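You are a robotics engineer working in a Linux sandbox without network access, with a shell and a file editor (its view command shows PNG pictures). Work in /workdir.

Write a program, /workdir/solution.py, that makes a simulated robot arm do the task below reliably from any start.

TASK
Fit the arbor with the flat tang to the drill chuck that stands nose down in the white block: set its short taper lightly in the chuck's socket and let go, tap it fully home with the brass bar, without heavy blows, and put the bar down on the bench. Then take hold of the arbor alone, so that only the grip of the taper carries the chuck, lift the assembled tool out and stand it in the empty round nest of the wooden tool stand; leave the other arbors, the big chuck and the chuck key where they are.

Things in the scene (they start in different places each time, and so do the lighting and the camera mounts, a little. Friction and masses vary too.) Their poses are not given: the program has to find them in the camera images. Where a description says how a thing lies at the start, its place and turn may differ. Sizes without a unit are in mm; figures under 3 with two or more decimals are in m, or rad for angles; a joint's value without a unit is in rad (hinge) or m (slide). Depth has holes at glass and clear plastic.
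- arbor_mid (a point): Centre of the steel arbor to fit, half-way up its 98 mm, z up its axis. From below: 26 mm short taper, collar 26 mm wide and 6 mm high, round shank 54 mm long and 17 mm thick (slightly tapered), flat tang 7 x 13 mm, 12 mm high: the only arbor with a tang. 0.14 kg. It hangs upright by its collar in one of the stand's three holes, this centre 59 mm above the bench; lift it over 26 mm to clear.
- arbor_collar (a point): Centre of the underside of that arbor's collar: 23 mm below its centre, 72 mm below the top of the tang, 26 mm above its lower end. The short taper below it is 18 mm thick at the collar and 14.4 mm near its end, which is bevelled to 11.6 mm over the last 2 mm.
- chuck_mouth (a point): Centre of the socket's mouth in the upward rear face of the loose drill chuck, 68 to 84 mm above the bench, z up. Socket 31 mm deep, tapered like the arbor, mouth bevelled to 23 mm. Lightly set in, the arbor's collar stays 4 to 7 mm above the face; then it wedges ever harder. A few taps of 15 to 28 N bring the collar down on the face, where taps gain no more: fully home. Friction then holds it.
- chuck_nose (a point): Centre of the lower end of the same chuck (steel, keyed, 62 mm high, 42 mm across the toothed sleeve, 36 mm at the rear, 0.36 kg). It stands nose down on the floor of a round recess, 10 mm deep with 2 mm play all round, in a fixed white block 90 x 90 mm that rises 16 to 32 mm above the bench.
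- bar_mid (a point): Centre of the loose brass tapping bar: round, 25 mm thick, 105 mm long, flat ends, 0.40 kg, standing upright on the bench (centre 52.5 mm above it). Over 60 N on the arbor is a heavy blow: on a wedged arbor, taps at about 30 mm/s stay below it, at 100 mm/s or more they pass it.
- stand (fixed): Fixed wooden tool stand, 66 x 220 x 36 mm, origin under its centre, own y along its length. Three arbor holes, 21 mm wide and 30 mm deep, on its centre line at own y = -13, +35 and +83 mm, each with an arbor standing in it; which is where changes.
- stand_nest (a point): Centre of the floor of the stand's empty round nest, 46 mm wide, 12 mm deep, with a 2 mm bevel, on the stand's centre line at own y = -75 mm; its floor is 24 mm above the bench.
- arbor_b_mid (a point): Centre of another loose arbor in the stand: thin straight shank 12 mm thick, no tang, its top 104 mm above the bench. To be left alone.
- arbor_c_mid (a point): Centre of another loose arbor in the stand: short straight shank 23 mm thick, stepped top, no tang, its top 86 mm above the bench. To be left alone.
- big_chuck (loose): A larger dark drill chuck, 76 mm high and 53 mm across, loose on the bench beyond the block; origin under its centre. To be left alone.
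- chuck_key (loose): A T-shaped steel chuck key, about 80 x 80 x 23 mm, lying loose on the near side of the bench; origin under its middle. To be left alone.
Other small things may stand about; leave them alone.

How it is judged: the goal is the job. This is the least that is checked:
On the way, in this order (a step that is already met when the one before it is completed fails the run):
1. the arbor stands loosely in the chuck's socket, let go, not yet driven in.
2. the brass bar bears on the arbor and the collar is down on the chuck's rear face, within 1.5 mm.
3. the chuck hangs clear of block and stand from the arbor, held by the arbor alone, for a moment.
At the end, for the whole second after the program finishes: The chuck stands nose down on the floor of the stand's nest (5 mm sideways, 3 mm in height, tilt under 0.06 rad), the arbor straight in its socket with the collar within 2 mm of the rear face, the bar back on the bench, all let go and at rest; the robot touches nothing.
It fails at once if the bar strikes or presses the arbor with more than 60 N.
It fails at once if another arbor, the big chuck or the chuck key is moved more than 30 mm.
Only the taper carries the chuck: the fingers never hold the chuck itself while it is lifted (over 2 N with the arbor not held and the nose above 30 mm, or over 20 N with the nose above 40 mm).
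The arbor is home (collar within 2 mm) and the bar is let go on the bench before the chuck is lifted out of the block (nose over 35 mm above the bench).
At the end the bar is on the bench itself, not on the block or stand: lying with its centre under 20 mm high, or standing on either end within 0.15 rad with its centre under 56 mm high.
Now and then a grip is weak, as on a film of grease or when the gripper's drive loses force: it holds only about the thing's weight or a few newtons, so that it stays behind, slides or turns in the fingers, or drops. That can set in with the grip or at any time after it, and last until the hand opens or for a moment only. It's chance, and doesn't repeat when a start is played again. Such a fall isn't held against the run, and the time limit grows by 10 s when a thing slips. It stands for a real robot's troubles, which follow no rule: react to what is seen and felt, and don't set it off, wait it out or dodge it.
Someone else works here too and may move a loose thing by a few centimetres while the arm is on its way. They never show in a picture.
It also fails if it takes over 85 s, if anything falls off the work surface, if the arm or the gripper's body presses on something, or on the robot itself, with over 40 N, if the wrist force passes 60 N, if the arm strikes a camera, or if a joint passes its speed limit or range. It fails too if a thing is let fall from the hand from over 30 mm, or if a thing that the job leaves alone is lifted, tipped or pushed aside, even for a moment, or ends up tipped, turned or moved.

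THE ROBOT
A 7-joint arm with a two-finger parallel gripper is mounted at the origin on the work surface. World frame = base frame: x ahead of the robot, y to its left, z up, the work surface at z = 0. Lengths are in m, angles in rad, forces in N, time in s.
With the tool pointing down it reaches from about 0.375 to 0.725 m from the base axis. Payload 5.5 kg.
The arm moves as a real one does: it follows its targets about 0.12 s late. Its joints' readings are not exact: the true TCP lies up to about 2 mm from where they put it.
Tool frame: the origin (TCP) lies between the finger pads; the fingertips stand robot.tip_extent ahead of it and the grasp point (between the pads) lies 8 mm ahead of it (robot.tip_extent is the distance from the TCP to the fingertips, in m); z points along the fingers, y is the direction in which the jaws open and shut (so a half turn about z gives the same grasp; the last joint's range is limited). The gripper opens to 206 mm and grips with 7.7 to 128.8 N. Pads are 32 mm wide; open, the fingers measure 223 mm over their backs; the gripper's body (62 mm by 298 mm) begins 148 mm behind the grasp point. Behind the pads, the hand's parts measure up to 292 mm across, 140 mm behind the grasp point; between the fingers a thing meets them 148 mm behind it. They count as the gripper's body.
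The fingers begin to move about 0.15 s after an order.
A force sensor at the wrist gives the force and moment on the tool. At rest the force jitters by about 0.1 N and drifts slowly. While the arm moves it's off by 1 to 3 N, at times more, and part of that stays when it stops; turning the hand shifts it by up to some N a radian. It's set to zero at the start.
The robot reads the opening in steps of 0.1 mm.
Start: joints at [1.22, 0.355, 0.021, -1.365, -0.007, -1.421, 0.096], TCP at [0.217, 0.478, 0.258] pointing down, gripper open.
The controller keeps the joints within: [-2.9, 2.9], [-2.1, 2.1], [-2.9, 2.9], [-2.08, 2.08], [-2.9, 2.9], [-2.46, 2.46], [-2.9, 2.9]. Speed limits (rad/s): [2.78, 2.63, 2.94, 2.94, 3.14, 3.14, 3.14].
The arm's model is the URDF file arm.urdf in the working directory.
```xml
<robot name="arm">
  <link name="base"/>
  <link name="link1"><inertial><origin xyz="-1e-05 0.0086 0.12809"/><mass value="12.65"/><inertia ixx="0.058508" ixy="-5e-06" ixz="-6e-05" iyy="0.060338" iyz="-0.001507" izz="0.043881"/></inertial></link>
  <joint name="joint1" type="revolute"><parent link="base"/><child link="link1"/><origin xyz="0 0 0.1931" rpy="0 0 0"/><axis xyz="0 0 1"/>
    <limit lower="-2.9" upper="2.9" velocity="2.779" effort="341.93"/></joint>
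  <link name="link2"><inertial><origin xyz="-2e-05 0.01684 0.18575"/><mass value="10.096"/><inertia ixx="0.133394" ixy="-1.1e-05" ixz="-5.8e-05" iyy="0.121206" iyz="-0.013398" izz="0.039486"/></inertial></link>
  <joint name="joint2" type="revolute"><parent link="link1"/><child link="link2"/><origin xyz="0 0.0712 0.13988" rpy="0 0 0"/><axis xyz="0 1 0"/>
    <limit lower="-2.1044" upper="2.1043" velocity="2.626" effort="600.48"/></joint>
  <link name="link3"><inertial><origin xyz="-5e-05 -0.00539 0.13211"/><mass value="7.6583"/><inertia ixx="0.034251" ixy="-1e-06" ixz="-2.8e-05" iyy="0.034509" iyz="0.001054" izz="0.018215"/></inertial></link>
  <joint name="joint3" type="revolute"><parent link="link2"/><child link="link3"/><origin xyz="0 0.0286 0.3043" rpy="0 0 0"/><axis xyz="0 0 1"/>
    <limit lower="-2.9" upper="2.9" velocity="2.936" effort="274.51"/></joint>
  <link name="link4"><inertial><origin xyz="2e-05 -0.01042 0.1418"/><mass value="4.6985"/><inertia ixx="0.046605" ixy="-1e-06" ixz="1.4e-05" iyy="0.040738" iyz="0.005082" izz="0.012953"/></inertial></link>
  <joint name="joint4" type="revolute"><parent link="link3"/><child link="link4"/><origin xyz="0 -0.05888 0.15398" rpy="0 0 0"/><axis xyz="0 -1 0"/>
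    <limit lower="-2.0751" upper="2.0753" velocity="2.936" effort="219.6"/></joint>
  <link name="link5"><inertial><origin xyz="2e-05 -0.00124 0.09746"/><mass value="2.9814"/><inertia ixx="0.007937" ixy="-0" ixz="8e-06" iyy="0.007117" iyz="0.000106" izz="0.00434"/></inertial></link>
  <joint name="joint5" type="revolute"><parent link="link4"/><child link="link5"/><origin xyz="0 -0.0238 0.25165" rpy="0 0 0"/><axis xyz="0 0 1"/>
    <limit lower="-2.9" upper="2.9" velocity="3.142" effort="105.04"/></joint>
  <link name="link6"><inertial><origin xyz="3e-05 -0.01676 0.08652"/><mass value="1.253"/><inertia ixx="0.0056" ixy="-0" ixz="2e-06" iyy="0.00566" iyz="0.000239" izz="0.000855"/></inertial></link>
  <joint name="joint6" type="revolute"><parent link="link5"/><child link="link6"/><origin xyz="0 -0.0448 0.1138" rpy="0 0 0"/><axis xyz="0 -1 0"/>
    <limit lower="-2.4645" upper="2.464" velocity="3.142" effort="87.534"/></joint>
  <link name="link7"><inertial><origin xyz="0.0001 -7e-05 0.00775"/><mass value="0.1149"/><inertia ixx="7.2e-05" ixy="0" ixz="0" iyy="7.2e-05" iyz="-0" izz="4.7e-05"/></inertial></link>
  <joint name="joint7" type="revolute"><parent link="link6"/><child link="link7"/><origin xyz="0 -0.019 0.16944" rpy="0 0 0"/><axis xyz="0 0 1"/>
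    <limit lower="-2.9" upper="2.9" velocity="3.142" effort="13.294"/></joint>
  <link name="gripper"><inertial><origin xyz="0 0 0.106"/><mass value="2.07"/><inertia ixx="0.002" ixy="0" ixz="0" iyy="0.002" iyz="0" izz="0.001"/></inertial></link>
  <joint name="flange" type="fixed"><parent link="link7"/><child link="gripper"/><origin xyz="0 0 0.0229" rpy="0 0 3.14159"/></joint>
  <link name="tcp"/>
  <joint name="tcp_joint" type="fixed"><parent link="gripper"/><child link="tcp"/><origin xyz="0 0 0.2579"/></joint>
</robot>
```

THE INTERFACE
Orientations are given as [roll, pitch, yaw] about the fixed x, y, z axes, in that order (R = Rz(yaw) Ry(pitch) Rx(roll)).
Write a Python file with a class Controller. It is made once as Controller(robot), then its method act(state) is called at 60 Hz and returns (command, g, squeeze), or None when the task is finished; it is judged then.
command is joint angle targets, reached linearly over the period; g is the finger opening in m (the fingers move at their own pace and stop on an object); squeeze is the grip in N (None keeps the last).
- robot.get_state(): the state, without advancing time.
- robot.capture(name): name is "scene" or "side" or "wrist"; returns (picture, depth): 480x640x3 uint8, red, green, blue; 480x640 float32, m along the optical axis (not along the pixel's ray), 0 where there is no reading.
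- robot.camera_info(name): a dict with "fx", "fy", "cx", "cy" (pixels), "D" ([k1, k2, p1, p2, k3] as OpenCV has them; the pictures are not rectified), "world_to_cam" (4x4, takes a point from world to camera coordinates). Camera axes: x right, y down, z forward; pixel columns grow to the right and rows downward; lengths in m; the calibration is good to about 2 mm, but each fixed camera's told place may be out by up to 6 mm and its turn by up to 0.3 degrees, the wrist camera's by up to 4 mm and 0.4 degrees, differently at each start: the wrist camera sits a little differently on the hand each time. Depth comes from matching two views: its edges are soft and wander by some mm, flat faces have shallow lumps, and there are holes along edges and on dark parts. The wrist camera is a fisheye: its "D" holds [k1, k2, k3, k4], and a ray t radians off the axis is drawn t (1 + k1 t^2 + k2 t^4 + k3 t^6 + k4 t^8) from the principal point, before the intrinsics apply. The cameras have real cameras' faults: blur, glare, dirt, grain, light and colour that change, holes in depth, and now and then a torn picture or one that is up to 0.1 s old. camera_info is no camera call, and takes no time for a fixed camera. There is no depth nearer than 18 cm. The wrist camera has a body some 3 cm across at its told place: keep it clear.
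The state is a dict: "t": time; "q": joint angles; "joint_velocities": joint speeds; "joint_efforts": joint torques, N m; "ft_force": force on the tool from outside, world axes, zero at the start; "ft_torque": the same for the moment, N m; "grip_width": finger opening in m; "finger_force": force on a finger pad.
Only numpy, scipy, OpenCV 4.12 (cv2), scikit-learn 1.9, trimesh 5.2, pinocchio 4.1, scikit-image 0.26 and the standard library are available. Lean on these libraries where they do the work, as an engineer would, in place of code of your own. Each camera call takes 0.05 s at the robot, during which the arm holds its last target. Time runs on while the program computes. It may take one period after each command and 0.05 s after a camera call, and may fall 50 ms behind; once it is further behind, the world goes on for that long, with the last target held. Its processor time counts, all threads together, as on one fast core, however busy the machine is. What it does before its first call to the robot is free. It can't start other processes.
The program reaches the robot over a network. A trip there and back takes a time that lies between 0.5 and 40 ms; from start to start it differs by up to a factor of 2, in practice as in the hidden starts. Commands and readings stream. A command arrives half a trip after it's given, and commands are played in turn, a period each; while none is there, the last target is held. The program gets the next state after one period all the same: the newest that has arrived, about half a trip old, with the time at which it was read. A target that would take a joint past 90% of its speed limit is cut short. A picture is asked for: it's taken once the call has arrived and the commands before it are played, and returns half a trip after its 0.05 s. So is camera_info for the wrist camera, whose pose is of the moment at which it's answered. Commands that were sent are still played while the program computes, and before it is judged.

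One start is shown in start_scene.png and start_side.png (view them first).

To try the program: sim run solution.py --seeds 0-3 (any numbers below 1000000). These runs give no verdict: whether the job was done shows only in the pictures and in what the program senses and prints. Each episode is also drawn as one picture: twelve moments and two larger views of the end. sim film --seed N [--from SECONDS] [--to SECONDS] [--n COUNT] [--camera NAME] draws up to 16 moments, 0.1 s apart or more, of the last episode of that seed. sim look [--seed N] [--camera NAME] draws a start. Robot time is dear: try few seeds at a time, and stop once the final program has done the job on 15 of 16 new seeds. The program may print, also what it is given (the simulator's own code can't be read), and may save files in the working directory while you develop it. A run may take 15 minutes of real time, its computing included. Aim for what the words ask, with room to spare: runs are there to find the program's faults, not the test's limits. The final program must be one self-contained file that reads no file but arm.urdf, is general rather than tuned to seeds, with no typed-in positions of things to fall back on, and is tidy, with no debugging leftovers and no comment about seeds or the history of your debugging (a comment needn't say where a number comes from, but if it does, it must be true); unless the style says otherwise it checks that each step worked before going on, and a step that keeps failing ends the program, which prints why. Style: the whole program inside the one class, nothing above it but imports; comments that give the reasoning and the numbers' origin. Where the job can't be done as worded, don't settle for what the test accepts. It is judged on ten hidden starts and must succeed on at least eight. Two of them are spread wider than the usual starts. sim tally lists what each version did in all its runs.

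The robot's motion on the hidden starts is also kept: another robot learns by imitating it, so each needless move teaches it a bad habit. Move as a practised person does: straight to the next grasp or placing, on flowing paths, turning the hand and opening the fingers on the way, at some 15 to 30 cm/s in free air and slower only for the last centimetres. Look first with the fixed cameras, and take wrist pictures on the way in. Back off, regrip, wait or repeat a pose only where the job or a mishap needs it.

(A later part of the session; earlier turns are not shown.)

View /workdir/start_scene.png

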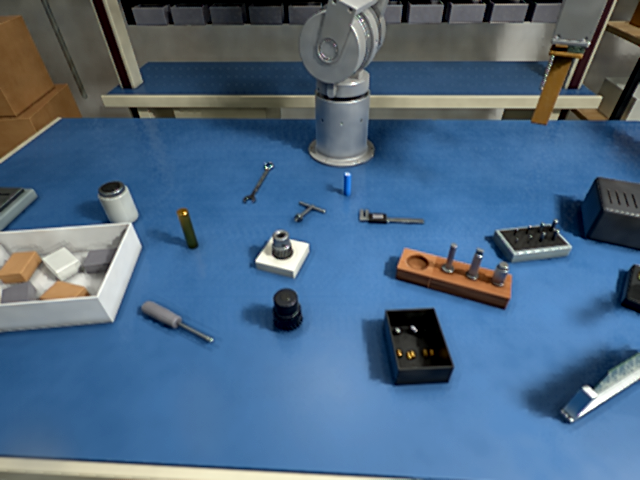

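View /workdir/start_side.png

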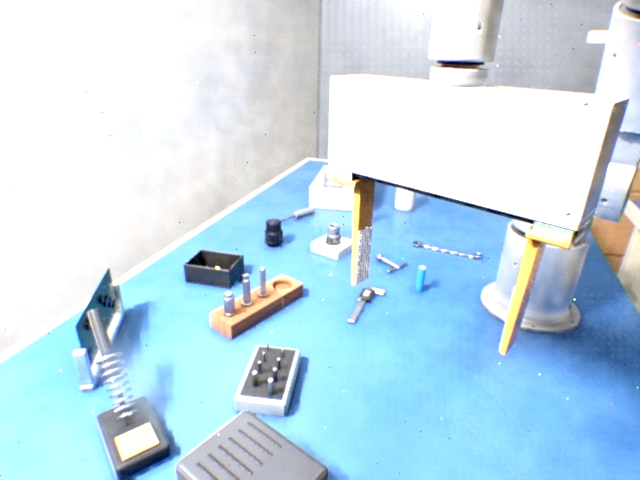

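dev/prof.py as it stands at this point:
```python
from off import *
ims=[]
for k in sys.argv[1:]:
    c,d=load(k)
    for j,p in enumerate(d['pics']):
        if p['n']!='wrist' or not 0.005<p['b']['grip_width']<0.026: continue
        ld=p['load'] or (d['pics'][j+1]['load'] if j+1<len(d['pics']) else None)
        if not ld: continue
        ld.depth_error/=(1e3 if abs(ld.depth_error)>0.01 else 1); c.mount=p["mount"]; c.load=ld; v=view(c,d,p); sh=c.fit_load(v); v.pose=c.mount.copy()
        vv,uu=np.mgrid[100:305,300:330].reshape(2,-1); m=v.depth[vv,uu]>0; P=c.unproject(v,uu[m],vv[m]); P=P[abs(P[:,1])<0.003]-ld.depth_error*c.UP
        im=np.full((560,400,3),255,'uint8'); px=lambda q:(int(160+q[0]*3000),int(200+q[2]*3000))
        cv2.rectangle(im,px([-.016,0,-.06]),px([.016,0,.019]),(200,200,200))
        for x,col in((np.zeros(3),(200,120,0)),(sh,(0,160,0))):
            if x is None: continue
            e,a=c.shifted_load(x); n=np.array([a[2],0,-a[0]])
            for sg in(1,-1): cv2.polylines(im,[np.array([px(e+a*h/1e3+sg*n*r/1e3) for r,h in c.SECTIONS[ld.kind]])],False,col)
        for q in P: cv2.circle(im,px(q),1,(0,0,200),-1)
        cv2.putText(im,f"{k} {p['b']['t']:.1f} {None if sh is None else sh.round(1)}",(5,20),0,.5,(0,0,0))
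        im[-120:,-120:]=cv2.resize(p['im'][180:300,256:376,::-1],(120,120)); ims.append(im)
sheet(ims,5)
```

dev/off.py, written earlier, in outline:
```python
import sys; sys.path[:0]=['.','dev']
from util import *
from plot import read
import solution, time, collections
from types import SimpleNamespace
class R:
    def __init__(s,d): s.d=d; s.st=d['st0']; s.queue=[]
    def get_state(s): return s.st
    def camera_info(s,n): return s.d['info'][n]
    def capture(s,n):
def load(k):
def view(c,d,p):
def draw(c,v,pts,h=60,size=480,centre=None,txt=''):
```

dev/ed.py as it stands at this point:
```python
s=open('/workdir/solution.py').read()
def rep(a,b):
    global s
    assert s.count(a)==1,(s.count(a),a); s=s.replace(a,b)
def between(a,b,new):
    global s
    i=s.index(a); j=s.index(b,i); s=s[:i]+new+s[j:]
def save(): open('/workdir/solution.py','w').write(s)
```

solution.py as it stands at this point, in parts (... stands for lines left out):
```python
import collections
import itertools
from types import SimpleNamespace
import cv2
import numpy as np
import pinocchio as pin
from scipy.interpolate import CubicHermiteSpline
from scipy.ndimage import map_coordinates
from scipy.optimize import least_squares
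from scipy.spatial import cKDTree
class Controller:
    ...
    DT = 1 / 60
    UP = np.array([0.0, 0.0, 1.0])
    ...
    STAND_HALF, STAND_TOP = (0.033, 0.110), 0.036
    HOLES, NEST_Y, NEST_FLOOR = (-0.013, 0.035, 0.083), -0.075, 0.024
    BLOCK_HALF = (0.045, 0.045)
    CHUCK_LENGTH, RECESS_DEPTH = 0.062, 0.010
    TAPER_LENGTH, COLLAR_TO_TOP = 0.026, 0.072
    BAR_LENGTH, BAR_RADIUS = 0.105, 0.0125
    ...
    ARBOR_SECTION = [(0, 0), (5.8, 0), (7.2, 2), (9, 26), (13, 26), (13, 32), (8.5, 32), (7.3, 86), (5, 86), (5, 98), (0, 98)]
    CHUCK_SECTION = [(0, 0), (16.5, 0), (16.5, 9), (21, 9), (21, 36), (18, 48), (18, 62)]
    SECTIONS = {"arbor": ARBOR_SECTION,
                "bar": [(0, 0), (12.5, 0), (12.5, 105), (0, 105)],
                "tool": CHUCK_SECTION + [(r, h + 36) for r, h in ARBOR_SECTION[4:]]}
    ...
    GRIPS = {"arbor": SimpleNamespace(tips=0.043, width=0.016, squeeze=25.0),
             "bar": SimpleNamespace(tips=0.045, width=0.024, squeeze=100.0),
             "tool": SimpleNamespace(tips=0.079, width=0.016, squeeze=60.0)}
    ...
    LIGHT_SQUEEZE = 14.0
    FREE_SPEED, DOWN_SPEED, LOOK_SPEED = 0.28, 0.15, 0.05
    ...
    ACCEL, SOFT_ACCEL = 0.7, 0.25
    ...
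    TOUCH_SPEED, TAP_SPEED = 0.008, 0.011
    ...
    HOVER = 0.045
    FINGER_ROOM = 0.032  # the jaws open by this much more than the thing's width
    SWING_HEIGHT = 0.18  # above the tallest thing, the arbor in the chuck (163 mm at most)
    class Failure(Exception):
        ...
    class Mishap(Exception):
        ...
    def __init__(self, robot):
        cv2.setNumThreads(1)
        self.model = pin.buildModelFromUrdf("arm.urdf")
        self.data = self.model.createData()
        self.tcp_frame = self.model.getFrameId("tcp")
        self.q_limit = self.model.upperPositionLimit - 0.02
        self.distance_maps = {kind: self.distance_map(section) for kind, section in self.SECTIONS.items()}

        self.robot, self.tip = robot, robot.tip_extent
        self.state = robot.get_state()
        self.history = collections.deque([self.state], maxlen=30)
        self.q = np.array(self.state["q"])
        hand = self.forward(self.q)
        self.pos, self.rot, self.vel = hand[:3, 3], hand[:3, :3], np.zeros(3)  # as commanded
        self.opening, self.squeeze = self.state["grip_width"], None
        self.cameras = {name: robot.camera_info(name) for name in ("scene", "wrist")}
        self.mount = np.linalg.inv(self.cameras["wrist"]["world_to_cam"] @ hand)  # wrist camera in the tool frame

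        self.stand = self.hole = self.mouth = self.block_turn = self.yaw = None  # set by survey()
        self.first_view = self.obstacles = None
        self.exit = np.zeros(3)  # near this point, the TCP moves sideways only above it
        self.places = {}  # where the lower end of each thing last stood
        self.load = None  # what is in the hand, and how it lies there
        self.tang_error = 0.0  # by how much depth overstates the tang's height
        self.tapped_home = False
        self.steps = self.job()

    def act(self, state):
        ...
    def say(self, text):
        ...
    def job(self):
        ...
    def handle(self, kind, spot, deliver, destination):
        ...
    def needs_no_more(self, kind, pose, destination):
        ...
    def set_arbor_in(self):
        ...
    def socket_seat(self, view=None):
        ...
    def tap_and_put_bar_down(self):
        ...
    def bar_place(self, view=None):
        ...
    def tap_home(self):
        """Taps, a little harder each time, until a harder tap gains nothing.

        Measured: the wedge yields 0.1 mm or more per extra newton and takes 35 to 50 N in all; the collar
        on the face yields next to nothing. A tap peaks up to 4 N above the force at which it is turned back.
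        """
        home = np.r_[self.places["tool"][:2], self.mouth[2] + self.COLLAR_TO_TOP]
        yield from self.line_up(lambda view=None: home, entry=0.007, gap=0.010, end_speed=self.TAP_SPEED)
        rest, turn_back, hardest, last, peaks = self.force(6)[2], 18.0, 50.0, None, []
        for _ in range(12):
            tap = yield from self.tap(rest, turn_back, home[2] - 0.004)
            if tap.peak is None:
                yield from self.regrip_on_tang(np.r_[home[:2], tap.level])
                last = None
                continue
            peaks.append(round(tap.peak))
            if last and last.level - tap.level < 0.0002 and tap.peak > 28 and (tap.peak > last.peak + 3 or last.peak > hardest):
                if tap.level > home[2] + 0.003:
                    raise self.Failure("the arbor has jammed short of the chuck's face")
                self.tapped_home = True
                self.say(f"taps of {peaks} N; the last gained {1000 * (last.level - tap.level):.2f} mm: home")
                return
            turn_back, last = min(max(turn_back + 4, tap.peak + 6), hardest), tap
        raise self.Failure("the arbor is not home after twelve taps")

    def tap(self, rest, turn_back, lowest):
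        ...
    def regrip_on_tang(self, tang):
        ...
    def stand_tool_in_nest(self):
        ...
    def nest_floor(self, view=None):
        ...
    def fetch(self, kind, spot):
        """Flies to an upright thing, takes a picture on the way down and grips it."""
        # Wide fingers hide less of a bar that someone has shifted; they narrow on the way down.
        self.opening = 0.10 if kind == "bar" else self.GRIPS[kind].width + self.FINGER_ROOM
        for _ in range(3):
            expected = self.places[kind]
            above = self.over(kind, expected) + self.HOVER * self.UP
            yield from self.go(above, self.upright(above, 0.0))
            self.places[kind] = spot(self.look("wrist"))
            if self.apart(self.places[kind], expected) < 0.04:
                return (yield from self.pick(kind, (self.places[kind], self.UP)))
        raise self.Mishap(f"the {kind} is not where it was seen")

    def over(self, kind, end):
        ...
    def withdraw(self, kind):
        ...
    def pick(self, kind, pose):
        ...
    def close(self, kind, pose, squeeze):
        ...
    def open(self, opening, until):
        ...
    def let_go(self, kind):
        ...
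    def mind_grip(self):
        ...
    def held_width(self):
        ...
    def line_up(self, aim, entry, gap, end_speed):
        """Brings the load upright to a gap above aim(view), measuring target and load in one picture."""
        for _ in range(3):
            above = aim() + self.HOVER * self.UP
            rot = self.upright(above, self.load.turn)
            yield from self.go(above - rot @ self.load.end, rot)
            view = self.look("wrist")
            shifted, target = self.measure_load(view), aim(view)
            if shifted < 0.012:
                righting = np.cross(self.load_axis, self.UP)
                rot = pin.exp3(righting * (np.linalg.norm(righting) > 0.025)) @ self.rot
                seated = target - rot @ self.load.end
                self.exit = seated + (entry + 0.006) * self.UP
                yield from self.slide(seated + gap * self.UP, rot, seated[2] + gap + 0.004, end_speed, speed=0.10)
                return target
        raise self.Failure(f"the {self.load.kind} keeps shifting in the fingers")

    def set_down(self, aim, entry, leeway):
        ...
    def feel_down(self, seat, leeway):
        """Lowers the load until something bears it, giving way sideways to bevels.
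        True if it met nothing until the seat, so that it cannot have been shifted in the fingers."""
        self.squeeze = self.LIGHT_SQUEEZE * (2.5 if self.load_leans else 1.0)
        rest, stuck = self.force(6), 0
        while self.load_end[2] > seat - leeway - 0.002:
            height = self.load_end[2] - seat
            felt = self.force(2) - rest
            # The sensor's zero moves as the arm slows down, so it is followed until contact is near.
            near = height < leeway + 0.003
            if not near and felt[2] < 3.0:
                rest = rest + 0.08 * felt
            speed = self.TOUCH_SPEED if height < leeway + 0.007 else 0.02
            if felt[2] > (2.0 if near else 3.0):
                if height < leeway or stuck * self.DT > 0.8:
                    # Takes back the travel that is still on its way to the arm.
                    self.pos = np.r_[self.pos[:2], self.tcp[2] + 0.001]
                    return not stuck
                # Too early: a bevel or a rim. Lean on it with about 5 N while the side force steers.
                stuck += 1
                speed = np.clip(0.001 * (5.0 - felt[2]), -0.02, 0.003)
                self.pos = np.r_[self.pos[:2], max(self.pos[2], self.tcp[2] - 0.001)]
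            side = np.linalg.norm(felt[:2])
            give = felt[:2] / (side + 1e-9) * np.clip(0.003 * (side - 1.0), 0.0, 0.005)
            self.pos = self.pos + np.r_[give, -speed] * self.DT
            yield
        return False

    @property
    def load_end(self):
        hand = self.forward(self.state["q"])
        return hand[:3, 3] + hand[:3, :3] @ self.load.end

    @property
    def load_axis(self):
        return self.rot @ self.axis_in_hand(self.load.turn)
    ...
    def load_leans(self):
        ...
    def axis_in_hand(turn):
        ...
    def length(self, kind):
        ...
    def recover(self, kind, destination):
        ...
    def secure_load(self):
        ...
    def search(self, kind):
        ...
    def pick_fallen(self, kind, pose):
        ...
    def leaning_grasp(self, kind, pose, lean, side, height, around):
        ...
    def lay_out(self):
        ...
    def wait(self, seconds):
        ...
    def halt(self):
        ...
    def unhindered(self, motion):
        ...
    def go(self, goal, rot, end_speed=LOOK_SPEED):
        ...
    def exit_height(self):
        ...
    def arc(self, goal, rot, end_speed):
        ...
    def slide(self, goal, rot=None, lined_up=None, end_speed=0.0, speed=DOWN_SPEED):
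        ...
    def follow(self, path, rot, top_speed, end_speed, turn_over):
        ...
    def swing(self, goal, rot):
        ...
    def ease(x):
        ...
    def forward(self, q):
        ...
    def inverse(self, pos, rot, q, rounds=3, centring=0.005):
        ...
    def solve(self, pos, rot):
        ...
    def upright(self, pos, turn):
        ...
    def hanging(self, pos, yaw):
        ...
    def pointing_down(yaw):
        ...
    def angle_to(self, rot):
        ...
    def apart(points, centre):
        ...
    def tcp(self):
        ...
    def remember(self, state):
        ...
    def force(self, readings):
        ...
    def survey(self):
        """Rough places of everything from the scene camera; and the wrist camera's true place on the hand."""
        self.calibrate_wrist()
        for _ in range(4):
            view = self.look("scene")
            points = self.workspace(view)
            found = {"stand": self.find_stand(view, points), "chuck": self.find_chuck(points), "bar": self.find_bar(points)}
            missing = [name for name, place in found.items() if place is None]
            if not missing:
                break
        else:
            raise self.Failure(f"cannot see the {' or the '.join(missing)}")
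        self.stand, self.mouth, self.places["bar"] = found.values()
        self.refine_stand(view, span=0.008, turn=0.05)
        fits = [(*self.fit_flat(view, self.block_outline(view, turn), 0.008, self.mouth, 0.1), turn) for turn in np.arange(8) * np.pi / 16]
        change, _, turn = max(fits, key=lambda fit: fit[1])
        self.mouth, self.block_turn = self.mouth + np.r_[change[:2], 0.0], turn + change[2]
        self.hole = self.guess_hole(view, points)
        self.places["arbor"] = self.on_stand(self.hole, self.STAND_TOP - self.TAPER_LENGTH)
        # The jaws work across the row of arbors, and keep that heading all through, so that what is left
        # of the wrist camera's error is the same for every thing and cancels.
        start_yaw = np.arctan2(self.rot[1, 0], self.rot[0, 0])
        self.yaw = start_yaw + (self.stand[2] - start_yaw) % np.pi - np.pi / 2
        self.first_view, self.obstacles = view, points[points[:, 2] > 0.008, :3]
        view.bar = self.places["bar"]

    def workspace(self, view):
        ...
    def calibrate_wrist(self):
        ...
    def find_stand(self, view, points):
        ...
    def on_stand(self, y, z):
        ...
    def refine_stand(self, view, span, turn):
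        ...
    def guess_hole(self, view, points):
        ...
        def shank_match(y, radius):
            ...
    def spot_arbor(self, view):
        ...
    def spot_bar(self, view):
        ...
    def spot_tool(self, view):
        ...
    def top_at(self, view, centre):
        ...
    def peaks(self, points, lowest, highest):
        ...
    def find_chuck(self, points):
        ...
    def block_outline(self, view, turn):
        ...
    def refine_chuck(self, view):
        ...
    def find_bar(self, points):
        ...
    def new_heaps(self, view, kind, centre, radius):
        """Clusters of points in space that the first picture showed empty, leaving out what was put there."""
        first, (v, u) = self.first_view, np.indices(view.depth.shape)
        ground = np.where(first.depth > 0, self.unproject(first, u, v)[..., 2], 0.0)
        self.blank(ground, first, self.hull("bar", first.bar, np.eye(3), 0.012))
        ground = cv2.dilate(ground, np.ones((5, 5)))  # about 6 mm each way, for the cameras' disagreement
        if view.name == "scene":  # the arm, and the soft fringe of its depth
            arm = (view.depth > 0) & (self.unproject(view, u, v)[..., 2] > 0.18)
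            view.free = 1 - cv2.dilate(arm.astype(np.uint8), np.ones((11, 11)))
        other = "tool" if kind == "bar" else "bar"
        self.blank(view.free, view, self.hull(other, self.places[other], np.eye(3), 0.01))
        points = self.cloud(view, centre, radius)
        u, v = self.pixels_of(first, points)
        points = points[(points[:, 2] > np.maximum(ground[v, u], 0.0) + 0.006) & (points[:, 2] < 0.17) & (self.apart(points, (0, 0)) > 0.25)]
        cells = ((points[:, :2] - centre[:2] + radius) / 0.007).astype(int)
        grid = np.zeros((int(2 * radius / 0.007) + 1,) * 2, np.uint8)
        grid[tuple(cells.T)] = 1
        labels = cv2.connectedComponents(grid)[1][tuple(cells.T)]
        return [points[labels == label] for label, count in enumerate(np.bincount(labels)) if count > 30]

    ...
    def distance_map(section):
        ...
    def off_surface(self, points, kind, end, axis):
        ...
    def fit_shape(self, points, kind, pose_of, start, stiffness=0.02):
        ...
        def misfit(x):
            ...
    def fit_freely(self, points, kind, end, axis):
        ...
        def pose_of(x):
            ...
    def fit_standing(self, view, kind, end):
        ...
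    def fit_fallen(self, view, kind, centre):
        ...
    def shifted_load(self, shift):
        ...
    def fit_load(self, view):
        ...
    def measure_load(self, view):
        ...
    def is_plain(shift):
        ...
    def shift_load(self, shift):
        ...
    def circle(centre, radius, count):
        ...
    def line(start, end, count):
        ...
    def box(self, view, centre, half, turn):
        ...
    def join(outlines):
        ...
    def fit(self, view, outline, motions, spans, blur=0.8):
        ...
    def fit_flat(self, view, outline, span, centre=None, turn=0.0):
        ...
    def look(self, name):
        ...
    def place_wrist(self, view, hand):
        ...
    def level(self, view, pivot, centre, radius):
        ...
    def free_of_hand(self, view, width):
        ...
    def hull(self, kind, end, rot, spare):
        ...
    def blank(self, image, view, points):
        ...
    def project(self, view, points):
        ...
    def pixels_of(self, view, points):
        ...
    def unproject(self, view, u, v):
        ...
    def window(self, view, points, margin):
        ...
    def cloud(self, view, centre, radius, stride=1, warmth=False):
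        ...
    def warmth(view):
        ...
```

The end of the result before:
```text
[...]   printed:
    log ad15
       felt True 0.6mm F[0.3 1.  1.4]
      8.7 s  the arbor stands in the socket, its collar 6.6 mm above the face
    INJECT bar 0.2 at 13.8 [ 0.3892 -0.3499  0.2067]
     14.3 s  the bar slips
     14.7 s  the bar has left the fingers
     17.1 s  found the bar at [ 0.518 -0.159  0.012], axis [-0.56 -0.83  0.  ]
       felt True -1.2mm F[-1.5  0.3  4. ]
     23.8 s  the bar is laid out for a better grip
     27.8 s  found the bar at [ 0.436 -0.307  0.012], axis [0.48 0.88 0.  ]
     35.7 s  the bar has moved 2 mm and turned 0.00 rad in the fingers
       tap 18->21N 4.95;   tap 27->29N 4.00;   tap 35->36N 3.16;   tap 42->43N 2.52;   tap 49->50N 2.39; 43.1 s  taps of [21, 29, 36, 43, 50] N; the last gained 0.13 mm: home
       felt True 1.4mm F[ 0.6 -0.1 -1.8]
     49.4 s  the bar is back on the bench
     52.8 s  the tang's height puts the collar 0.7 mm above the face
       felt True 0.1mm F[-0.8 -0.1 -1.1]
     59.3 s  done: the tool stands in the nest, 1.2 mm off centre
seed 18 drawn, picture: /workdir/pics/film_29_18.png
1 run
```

```bash
cd /workdir && python3 dev/plot.py c752 15 26; python3 dev/prof.py c752; cp pics/t.png pics/t1.png; cat > dev/c.py <<'E'
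from off import *
c,d=load('c752'); c.survey(); ims=[]
for p in d['pics']:
    if p['n']!='wrist' or not 14<p['b']['t']<26: continue
    c.load=p['load']; c.mount=p['mount']; v=view(c,d,p)
    if not c.load: continue
    c.refine_chuck(v)
    e=v.hand[:3,3]+v.hand[:3,:3]@c.load.end; ax=v.hand[:3,:3]@c.axis_in_hand(c.load.turn)
    print(round(p['b']['t'],1),'mouth',c.mouth,'end',e,ax,v.bench_error,v.hand[:3,:3].ravel())
    pts=np.vstack([c.block_outline(v,c.block_turn)[0],c.circle(c.mouth,0.0115,24)[0],c.circle(c.mouth,0.018,24)[0],c.circle(e,0.0058,12)[0]])
    ims.append(draw(c,v,pts,h=70,centre=c.mouth,txt=str(round(p['b']['t'],1))))
print([ (p['b']['t'],p['places'].get('tool')) for p in d['pics']][-4:])
sheet(ims,3)
E
python3 dev/c.py
```

View /workdir/pics/p.png

View /workdir/pics/t.png

View /workdir/pics/t1.png

```text
17.3 mouth [ 0.5423 -0.1583  0.0711] end [ 0.5397 -0.1617  0.1034] [0.002 0.002 1.   ] 0.0017695472247820261 [ 0.1646  0.9585 -0.2326  0.5576 -0.2849 -0.7797 -0.8136 -0.0013 -0.5814]
18.9 mouth [ 0.5401 -0.1605  0.0711] end [ 0.5414 -0.1589  0.0692] [0.0049 0.0048 1.    ] 0.0027404315891025517 [ 0.1615  0.9595 -0.2309  0.5598 -0.2817 -0.7793 -0.8128 -0.0034 -0.5826]
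19.7 mouth [ 0.5409 -0.1603  0.0711] end [ 0.5427 -0.1573  0.0923] [-0.0016 -0.0005  1.    ] 0.00012455888942123754 [ 0.1665  0.96   -0.225   0.5672 -0.2799 -0.7746 -0.8066  0.0014 -0.5911]
21.2 mouth [ 0.5403 -0.1605  0.0711] end [ 0.5395 -0.1605  0.0739] [0.006  0.0073 1.    ] 0.002789819329162653 [ 0.1618  0.9599 -0.229   0.5646 -0.2804 -0.7763 -0.8093 -0.0037 -0.5873]
22.0 mouth [ 0.5412 -0.1599  0.0711] end [ 0.5405 -0.1613  0.0903] [-0.0026 -0.0074  1.    ] 4.266145142696235e-05 [ 0.1634  0.9574 -0.2382  0.5406 -0.2889 -0.7901 -0.8252  0.0003 -0.5648]
24.6 mouth [ 0.5405 -0.1605  0.071 ] end [ 0.5412 -0.1612  0.0551] [0.0063 0.0169 0.9998] 0.002782512667464262 [ 0.1572  0.9588 -0.2367  0.5342 -0.2841 -0.7962 -0.8306 -0.0013 -0.5568]
[(45.0417, array([ 0.5412, -0.1608,  0.0092])), (47.025, array([ 0.5412, -0.1608,  0.0092])), (49.1, array([ 0.5412, -0.1608,  0.0092])), (50.1167, array([0.4525, 0.0422, 0.0244]))]
```

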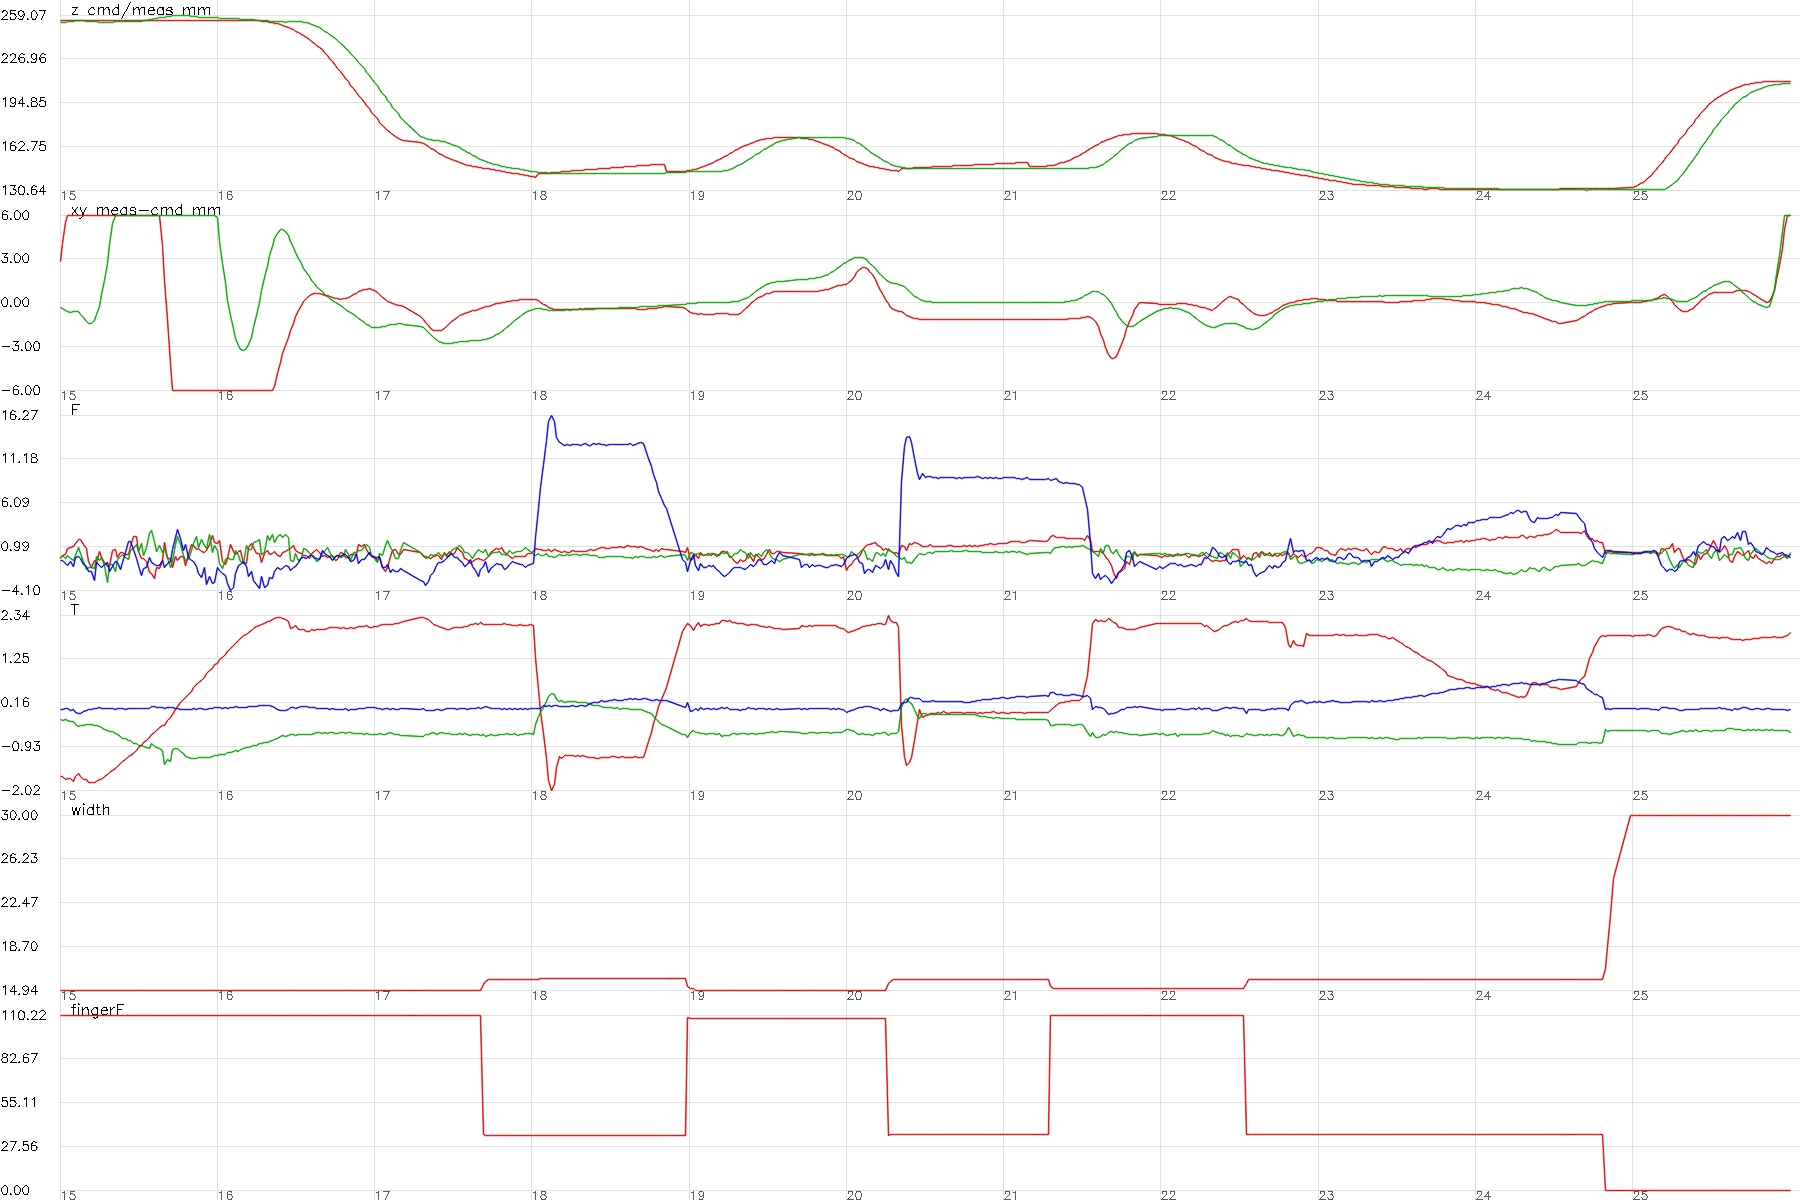

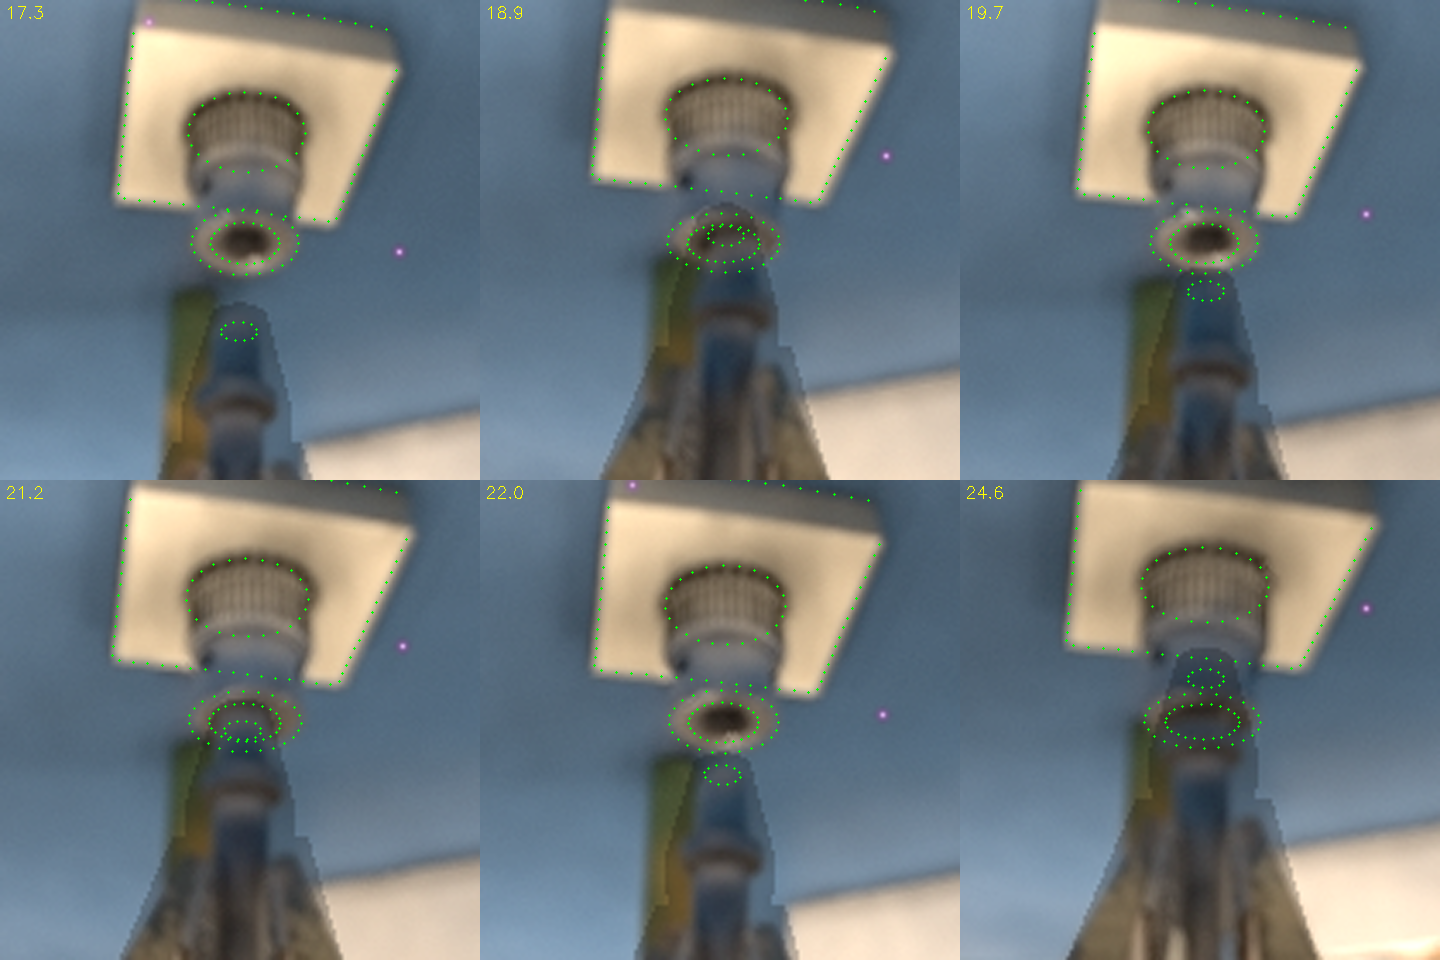

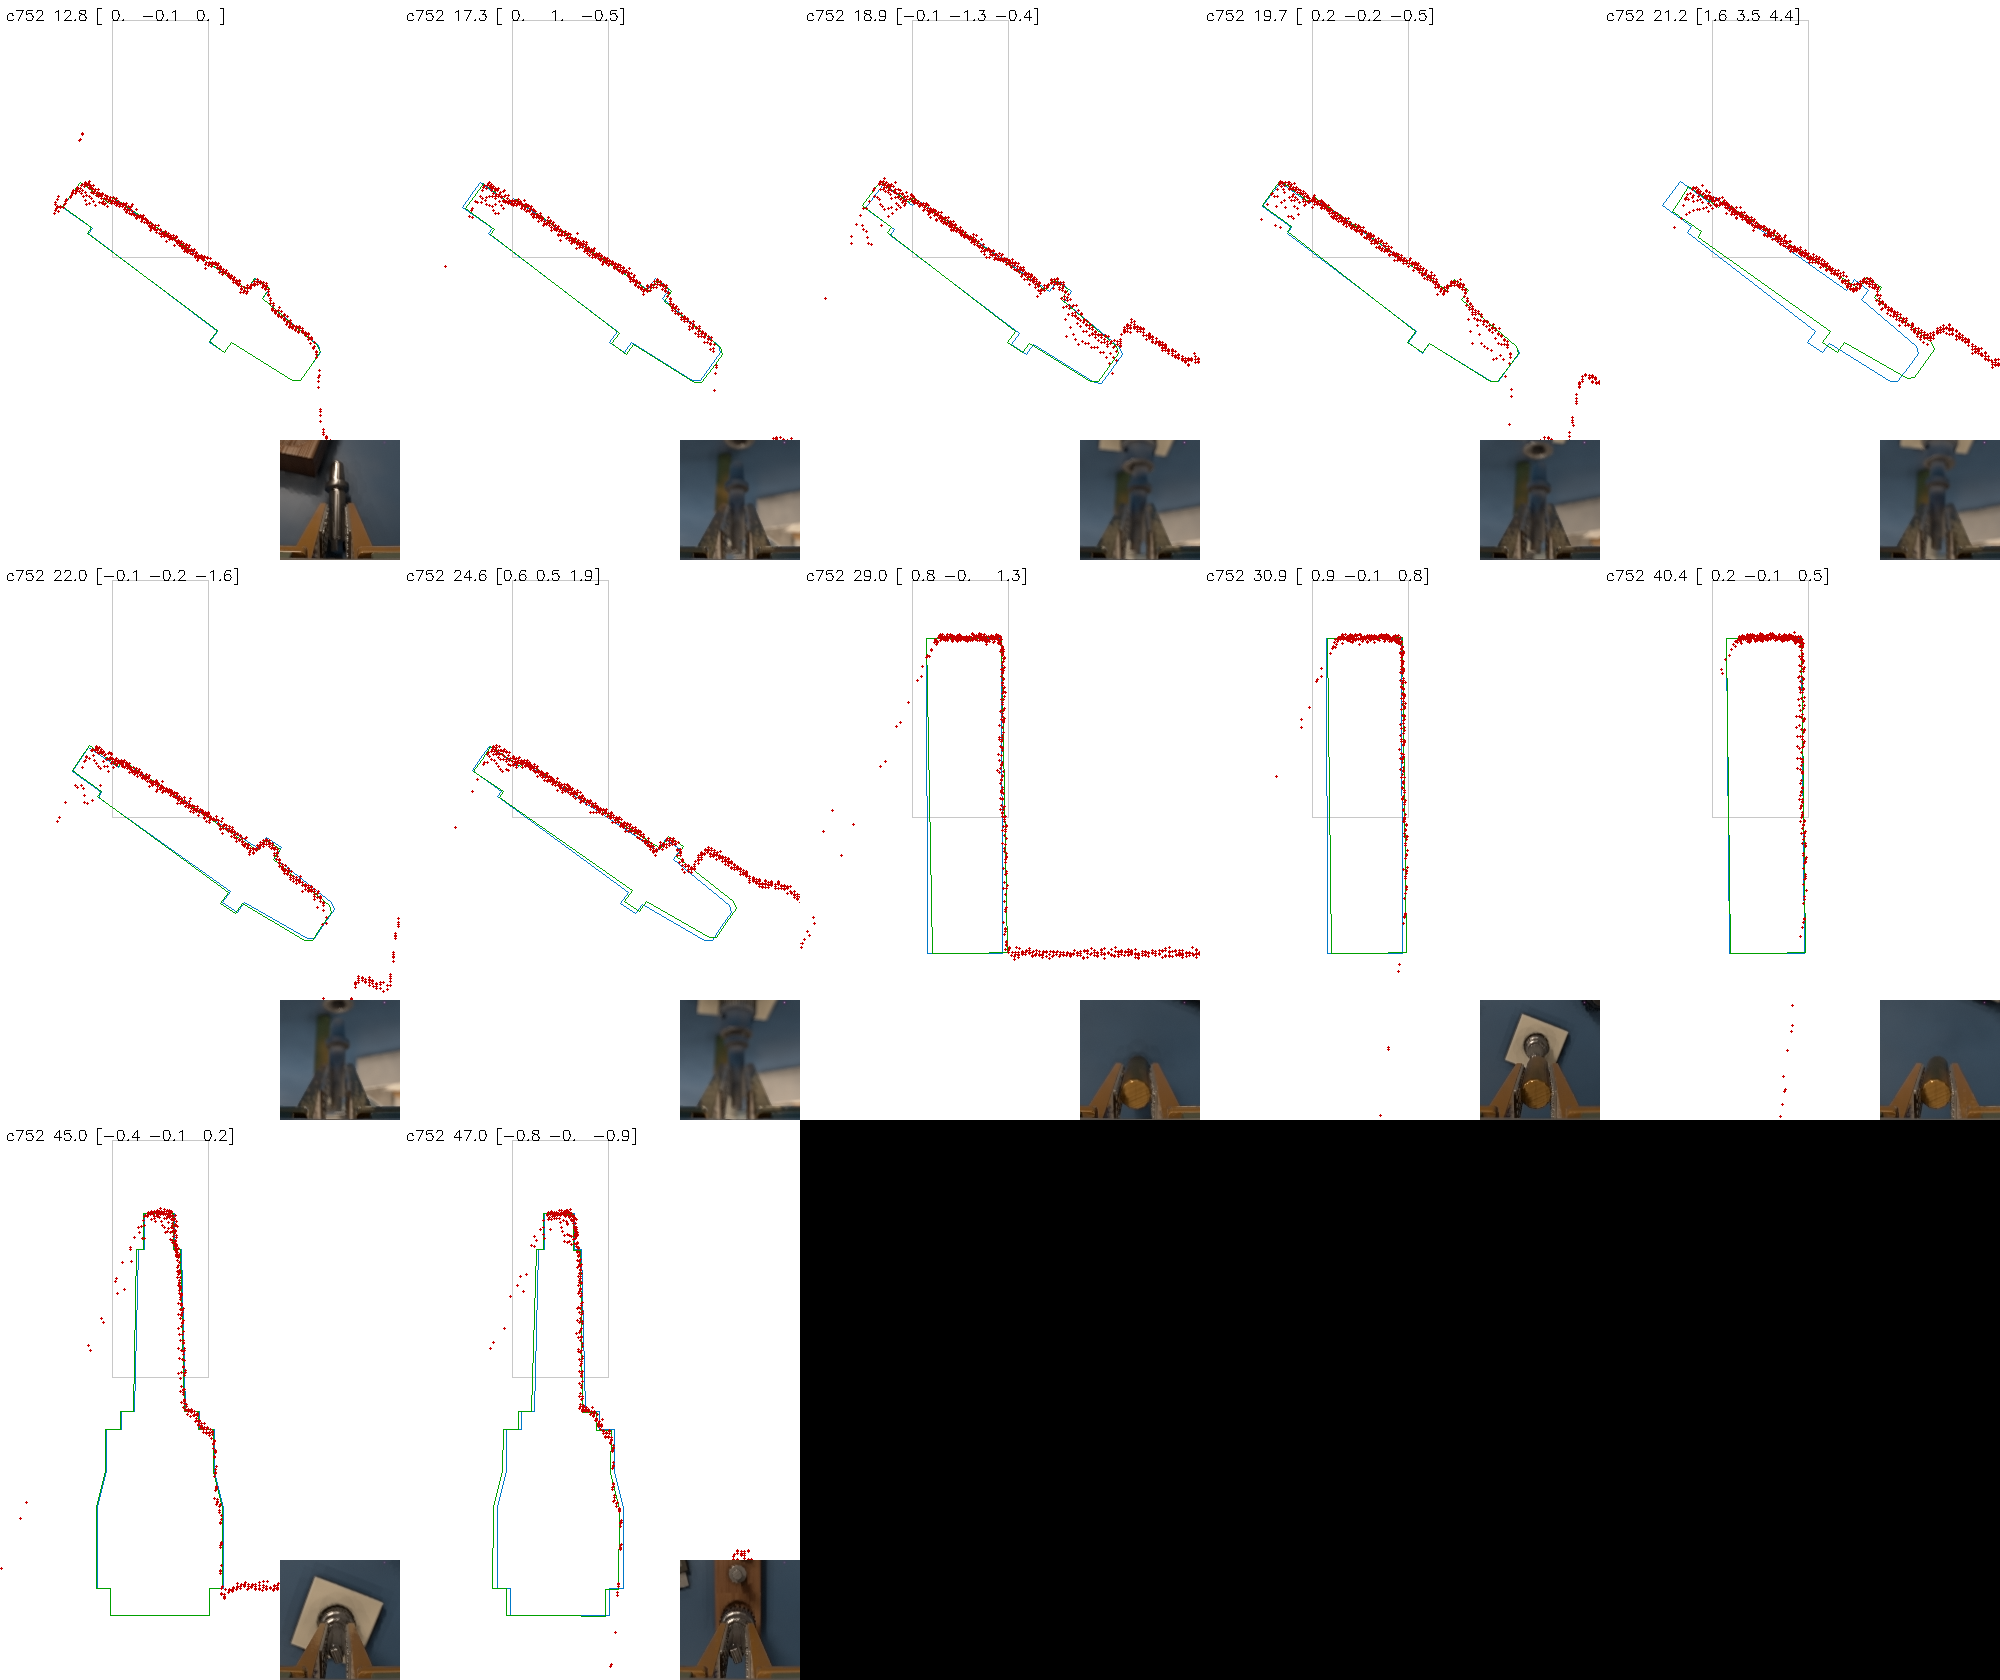

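```bash
cd /workdir && python3 - <<'E'
import sys; sys.path.insert(0,'dev')
from ed import *
rep('''            yield from self.go(above - rot @ self.load.end, rot)
            view = self.look("wrist")
''','''            if self.load_leans:  # a picture's age only shows if the camera looks straight down
                yield from self.go(above - rot @ self.load.end, rot, end_speed=0.0)
                yield from self.wait(0.35)
            else:
                yield from self.go(above - rot @ self.load.end, rot)
            view = self.look("wrist")
''')
rep('''        for _ in range(3):
            gap, speed = (entry + 0.003, 0.02) if entry else (leeway + 0.003, self.TOUCH_SPEED)
''','''        for _ in range(4):
            gap, speed = (entry + self.doubt, self.entry_speed) if entry else (leeway + 0.003, self.TOUCH_SPEED)
''')
rep("speed = self.TOUCH_SPEED if height < leeway + 0.007 else 0.02","speed = self.TOUCH_SPEED if height < leeway + 0.007 else self.entry_speed")
rep('''    @property
    def load_end(self):''','''    @property
    def doubt(self):
        """By how much the height of the load's end over its target may be misjudged."""
        return 0.007 if self.load.slipped else 0.0035

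    @property
    def entry_speed(self):
        """Into a hole. A load that has slipped is less well aimed and may well meet the rim."""
        return 0.01 if self.load.slipped else 0.02

    @property
    def load_end(self):''')
rep("home[2] - 0.004)","home[2] - self.doubt)")
rep("tap.level > home[2] + 0.003:","tap.level > home[2] + self.doubt:")
rep("entry=0.007, gap=0.010,","entry=0.007, gap=0.007 + self.doubt,")
rep('''        self.first_view, self.obstacles = view, points[points[:, 2] > 0.008, :3]
        view.bar = self.places["bar"]
''','''        self.first_view, self.first_bar, self.obstacles = view, self.places["bar"], points[points[:, 2] > 0.008, :3]
''')
rep("first.bar, np.eye(3)","self.first_bar, np.eye(3)")
rep("self.first_view = self.obstacles = None","self.first_view = self.first_bar = self.obstacles = None")
save()
E
awk 'length>125' solution.py | wc -l; awk 'length>135' solution.py; python3 -m pyflakes solution.py 2>&1 | head; sed -n 183,215p solution.py
```

```text
18
        rots = [self.pointing_down(bearing + side * (np.pi / 2 + more)) @ tilt for more in (0, 0.3, -0.3, 0.6, -0.6) for side in (1, -1)]
        fits = [(*self.fit_flat(view, self.block_outline(view, turn), 0.008, self.mouth, 0.1), turn) for turn in np.arange(8) * np.pi / 16]
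        points = points[(points[:, 2] > np.maximum(ground[v, u], 0.0) + 0.006) & (points[:, 2] < 0.17) & (self.apart(points, (0, 0)) > 0.25)]
        parts = [list(itertools.product((-0.018, 0.018), (s * (width / 2 - 0.002), s * (width / 2 + 0.011)), (-0.12, self.tip + 0.002)))
        for _ in range(12):
            tap = yield from self.tap(rest, turn_back, home[2] - self.doubt)
            if tap.peak is None:
                yield from self.regrip_on_tang(np.r_[home[:2], tap.level])
                last = None
                continue
            peaks.append(round(tap.peak))
            if last and last.level - tap.level < 0.0002 and tap.peak > 28 and (tap.peak > last.peak + 3 or last.peak > hardest):
                if tap.level > home[2] + self.doubt:
                    raise self.Failure("the arbor has jammed short of the chuck's face")
                self.tapped_home = True
                self.say(f"taps of {peaks} N; the last gained {1000 * (last.level - tap.level):.2f} mm: home")
                return
            turn_back, last = min(max(turn_back + 4, tap.peak + 6), hardest), tap
        raise self.Failure("the arbor is not home after twelve taps")

    def tap(self, rest, turn_back, lowest):
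        """One tap. Gives its peak and the level it left the tang at; no peak if the bar slid in the fingers."""
        touch = None
        while (push := self.force(1)[2] - rest) < turn_back:
            touch = (touch or self.load_end[2]) if push > 2.5 else None  # 2.5 N: most of the bar's weight
            if self.load_end[2] < lowest:
                if touch is None:
                    raise self.Failure("the bar finds no arbor to tap")
                return SimpleNamespace(peak=None, level=touch - push / 6e3)  # the wedge's 6 N per mm
            # The harder the tap, the slower its end, so that the arm's lag adds little to it.
            self.pos = self.pos - np.interp(push, (22, 26, 38, 46), (self.TAP_SPEED, 0.006, 0.006, 0.0035)) * self.DT * self.UP
            yield
        # The hop: a quick 6 mm up and 2.5 mm down again, which frees the joints' friction both ways.
        top, samples = self.tcp[2] + 0.006, []
        for height in [*np.linspace(self.pos[2], top, 7)[1:], *[top] * 6, *np.linspace(top, top - 0.0025, 7)[1:]]:
            samples.append((self.load_end[2], self.force(1)[2] - rest))
            self.pos = np.r_[self.pos[:2], height]
```

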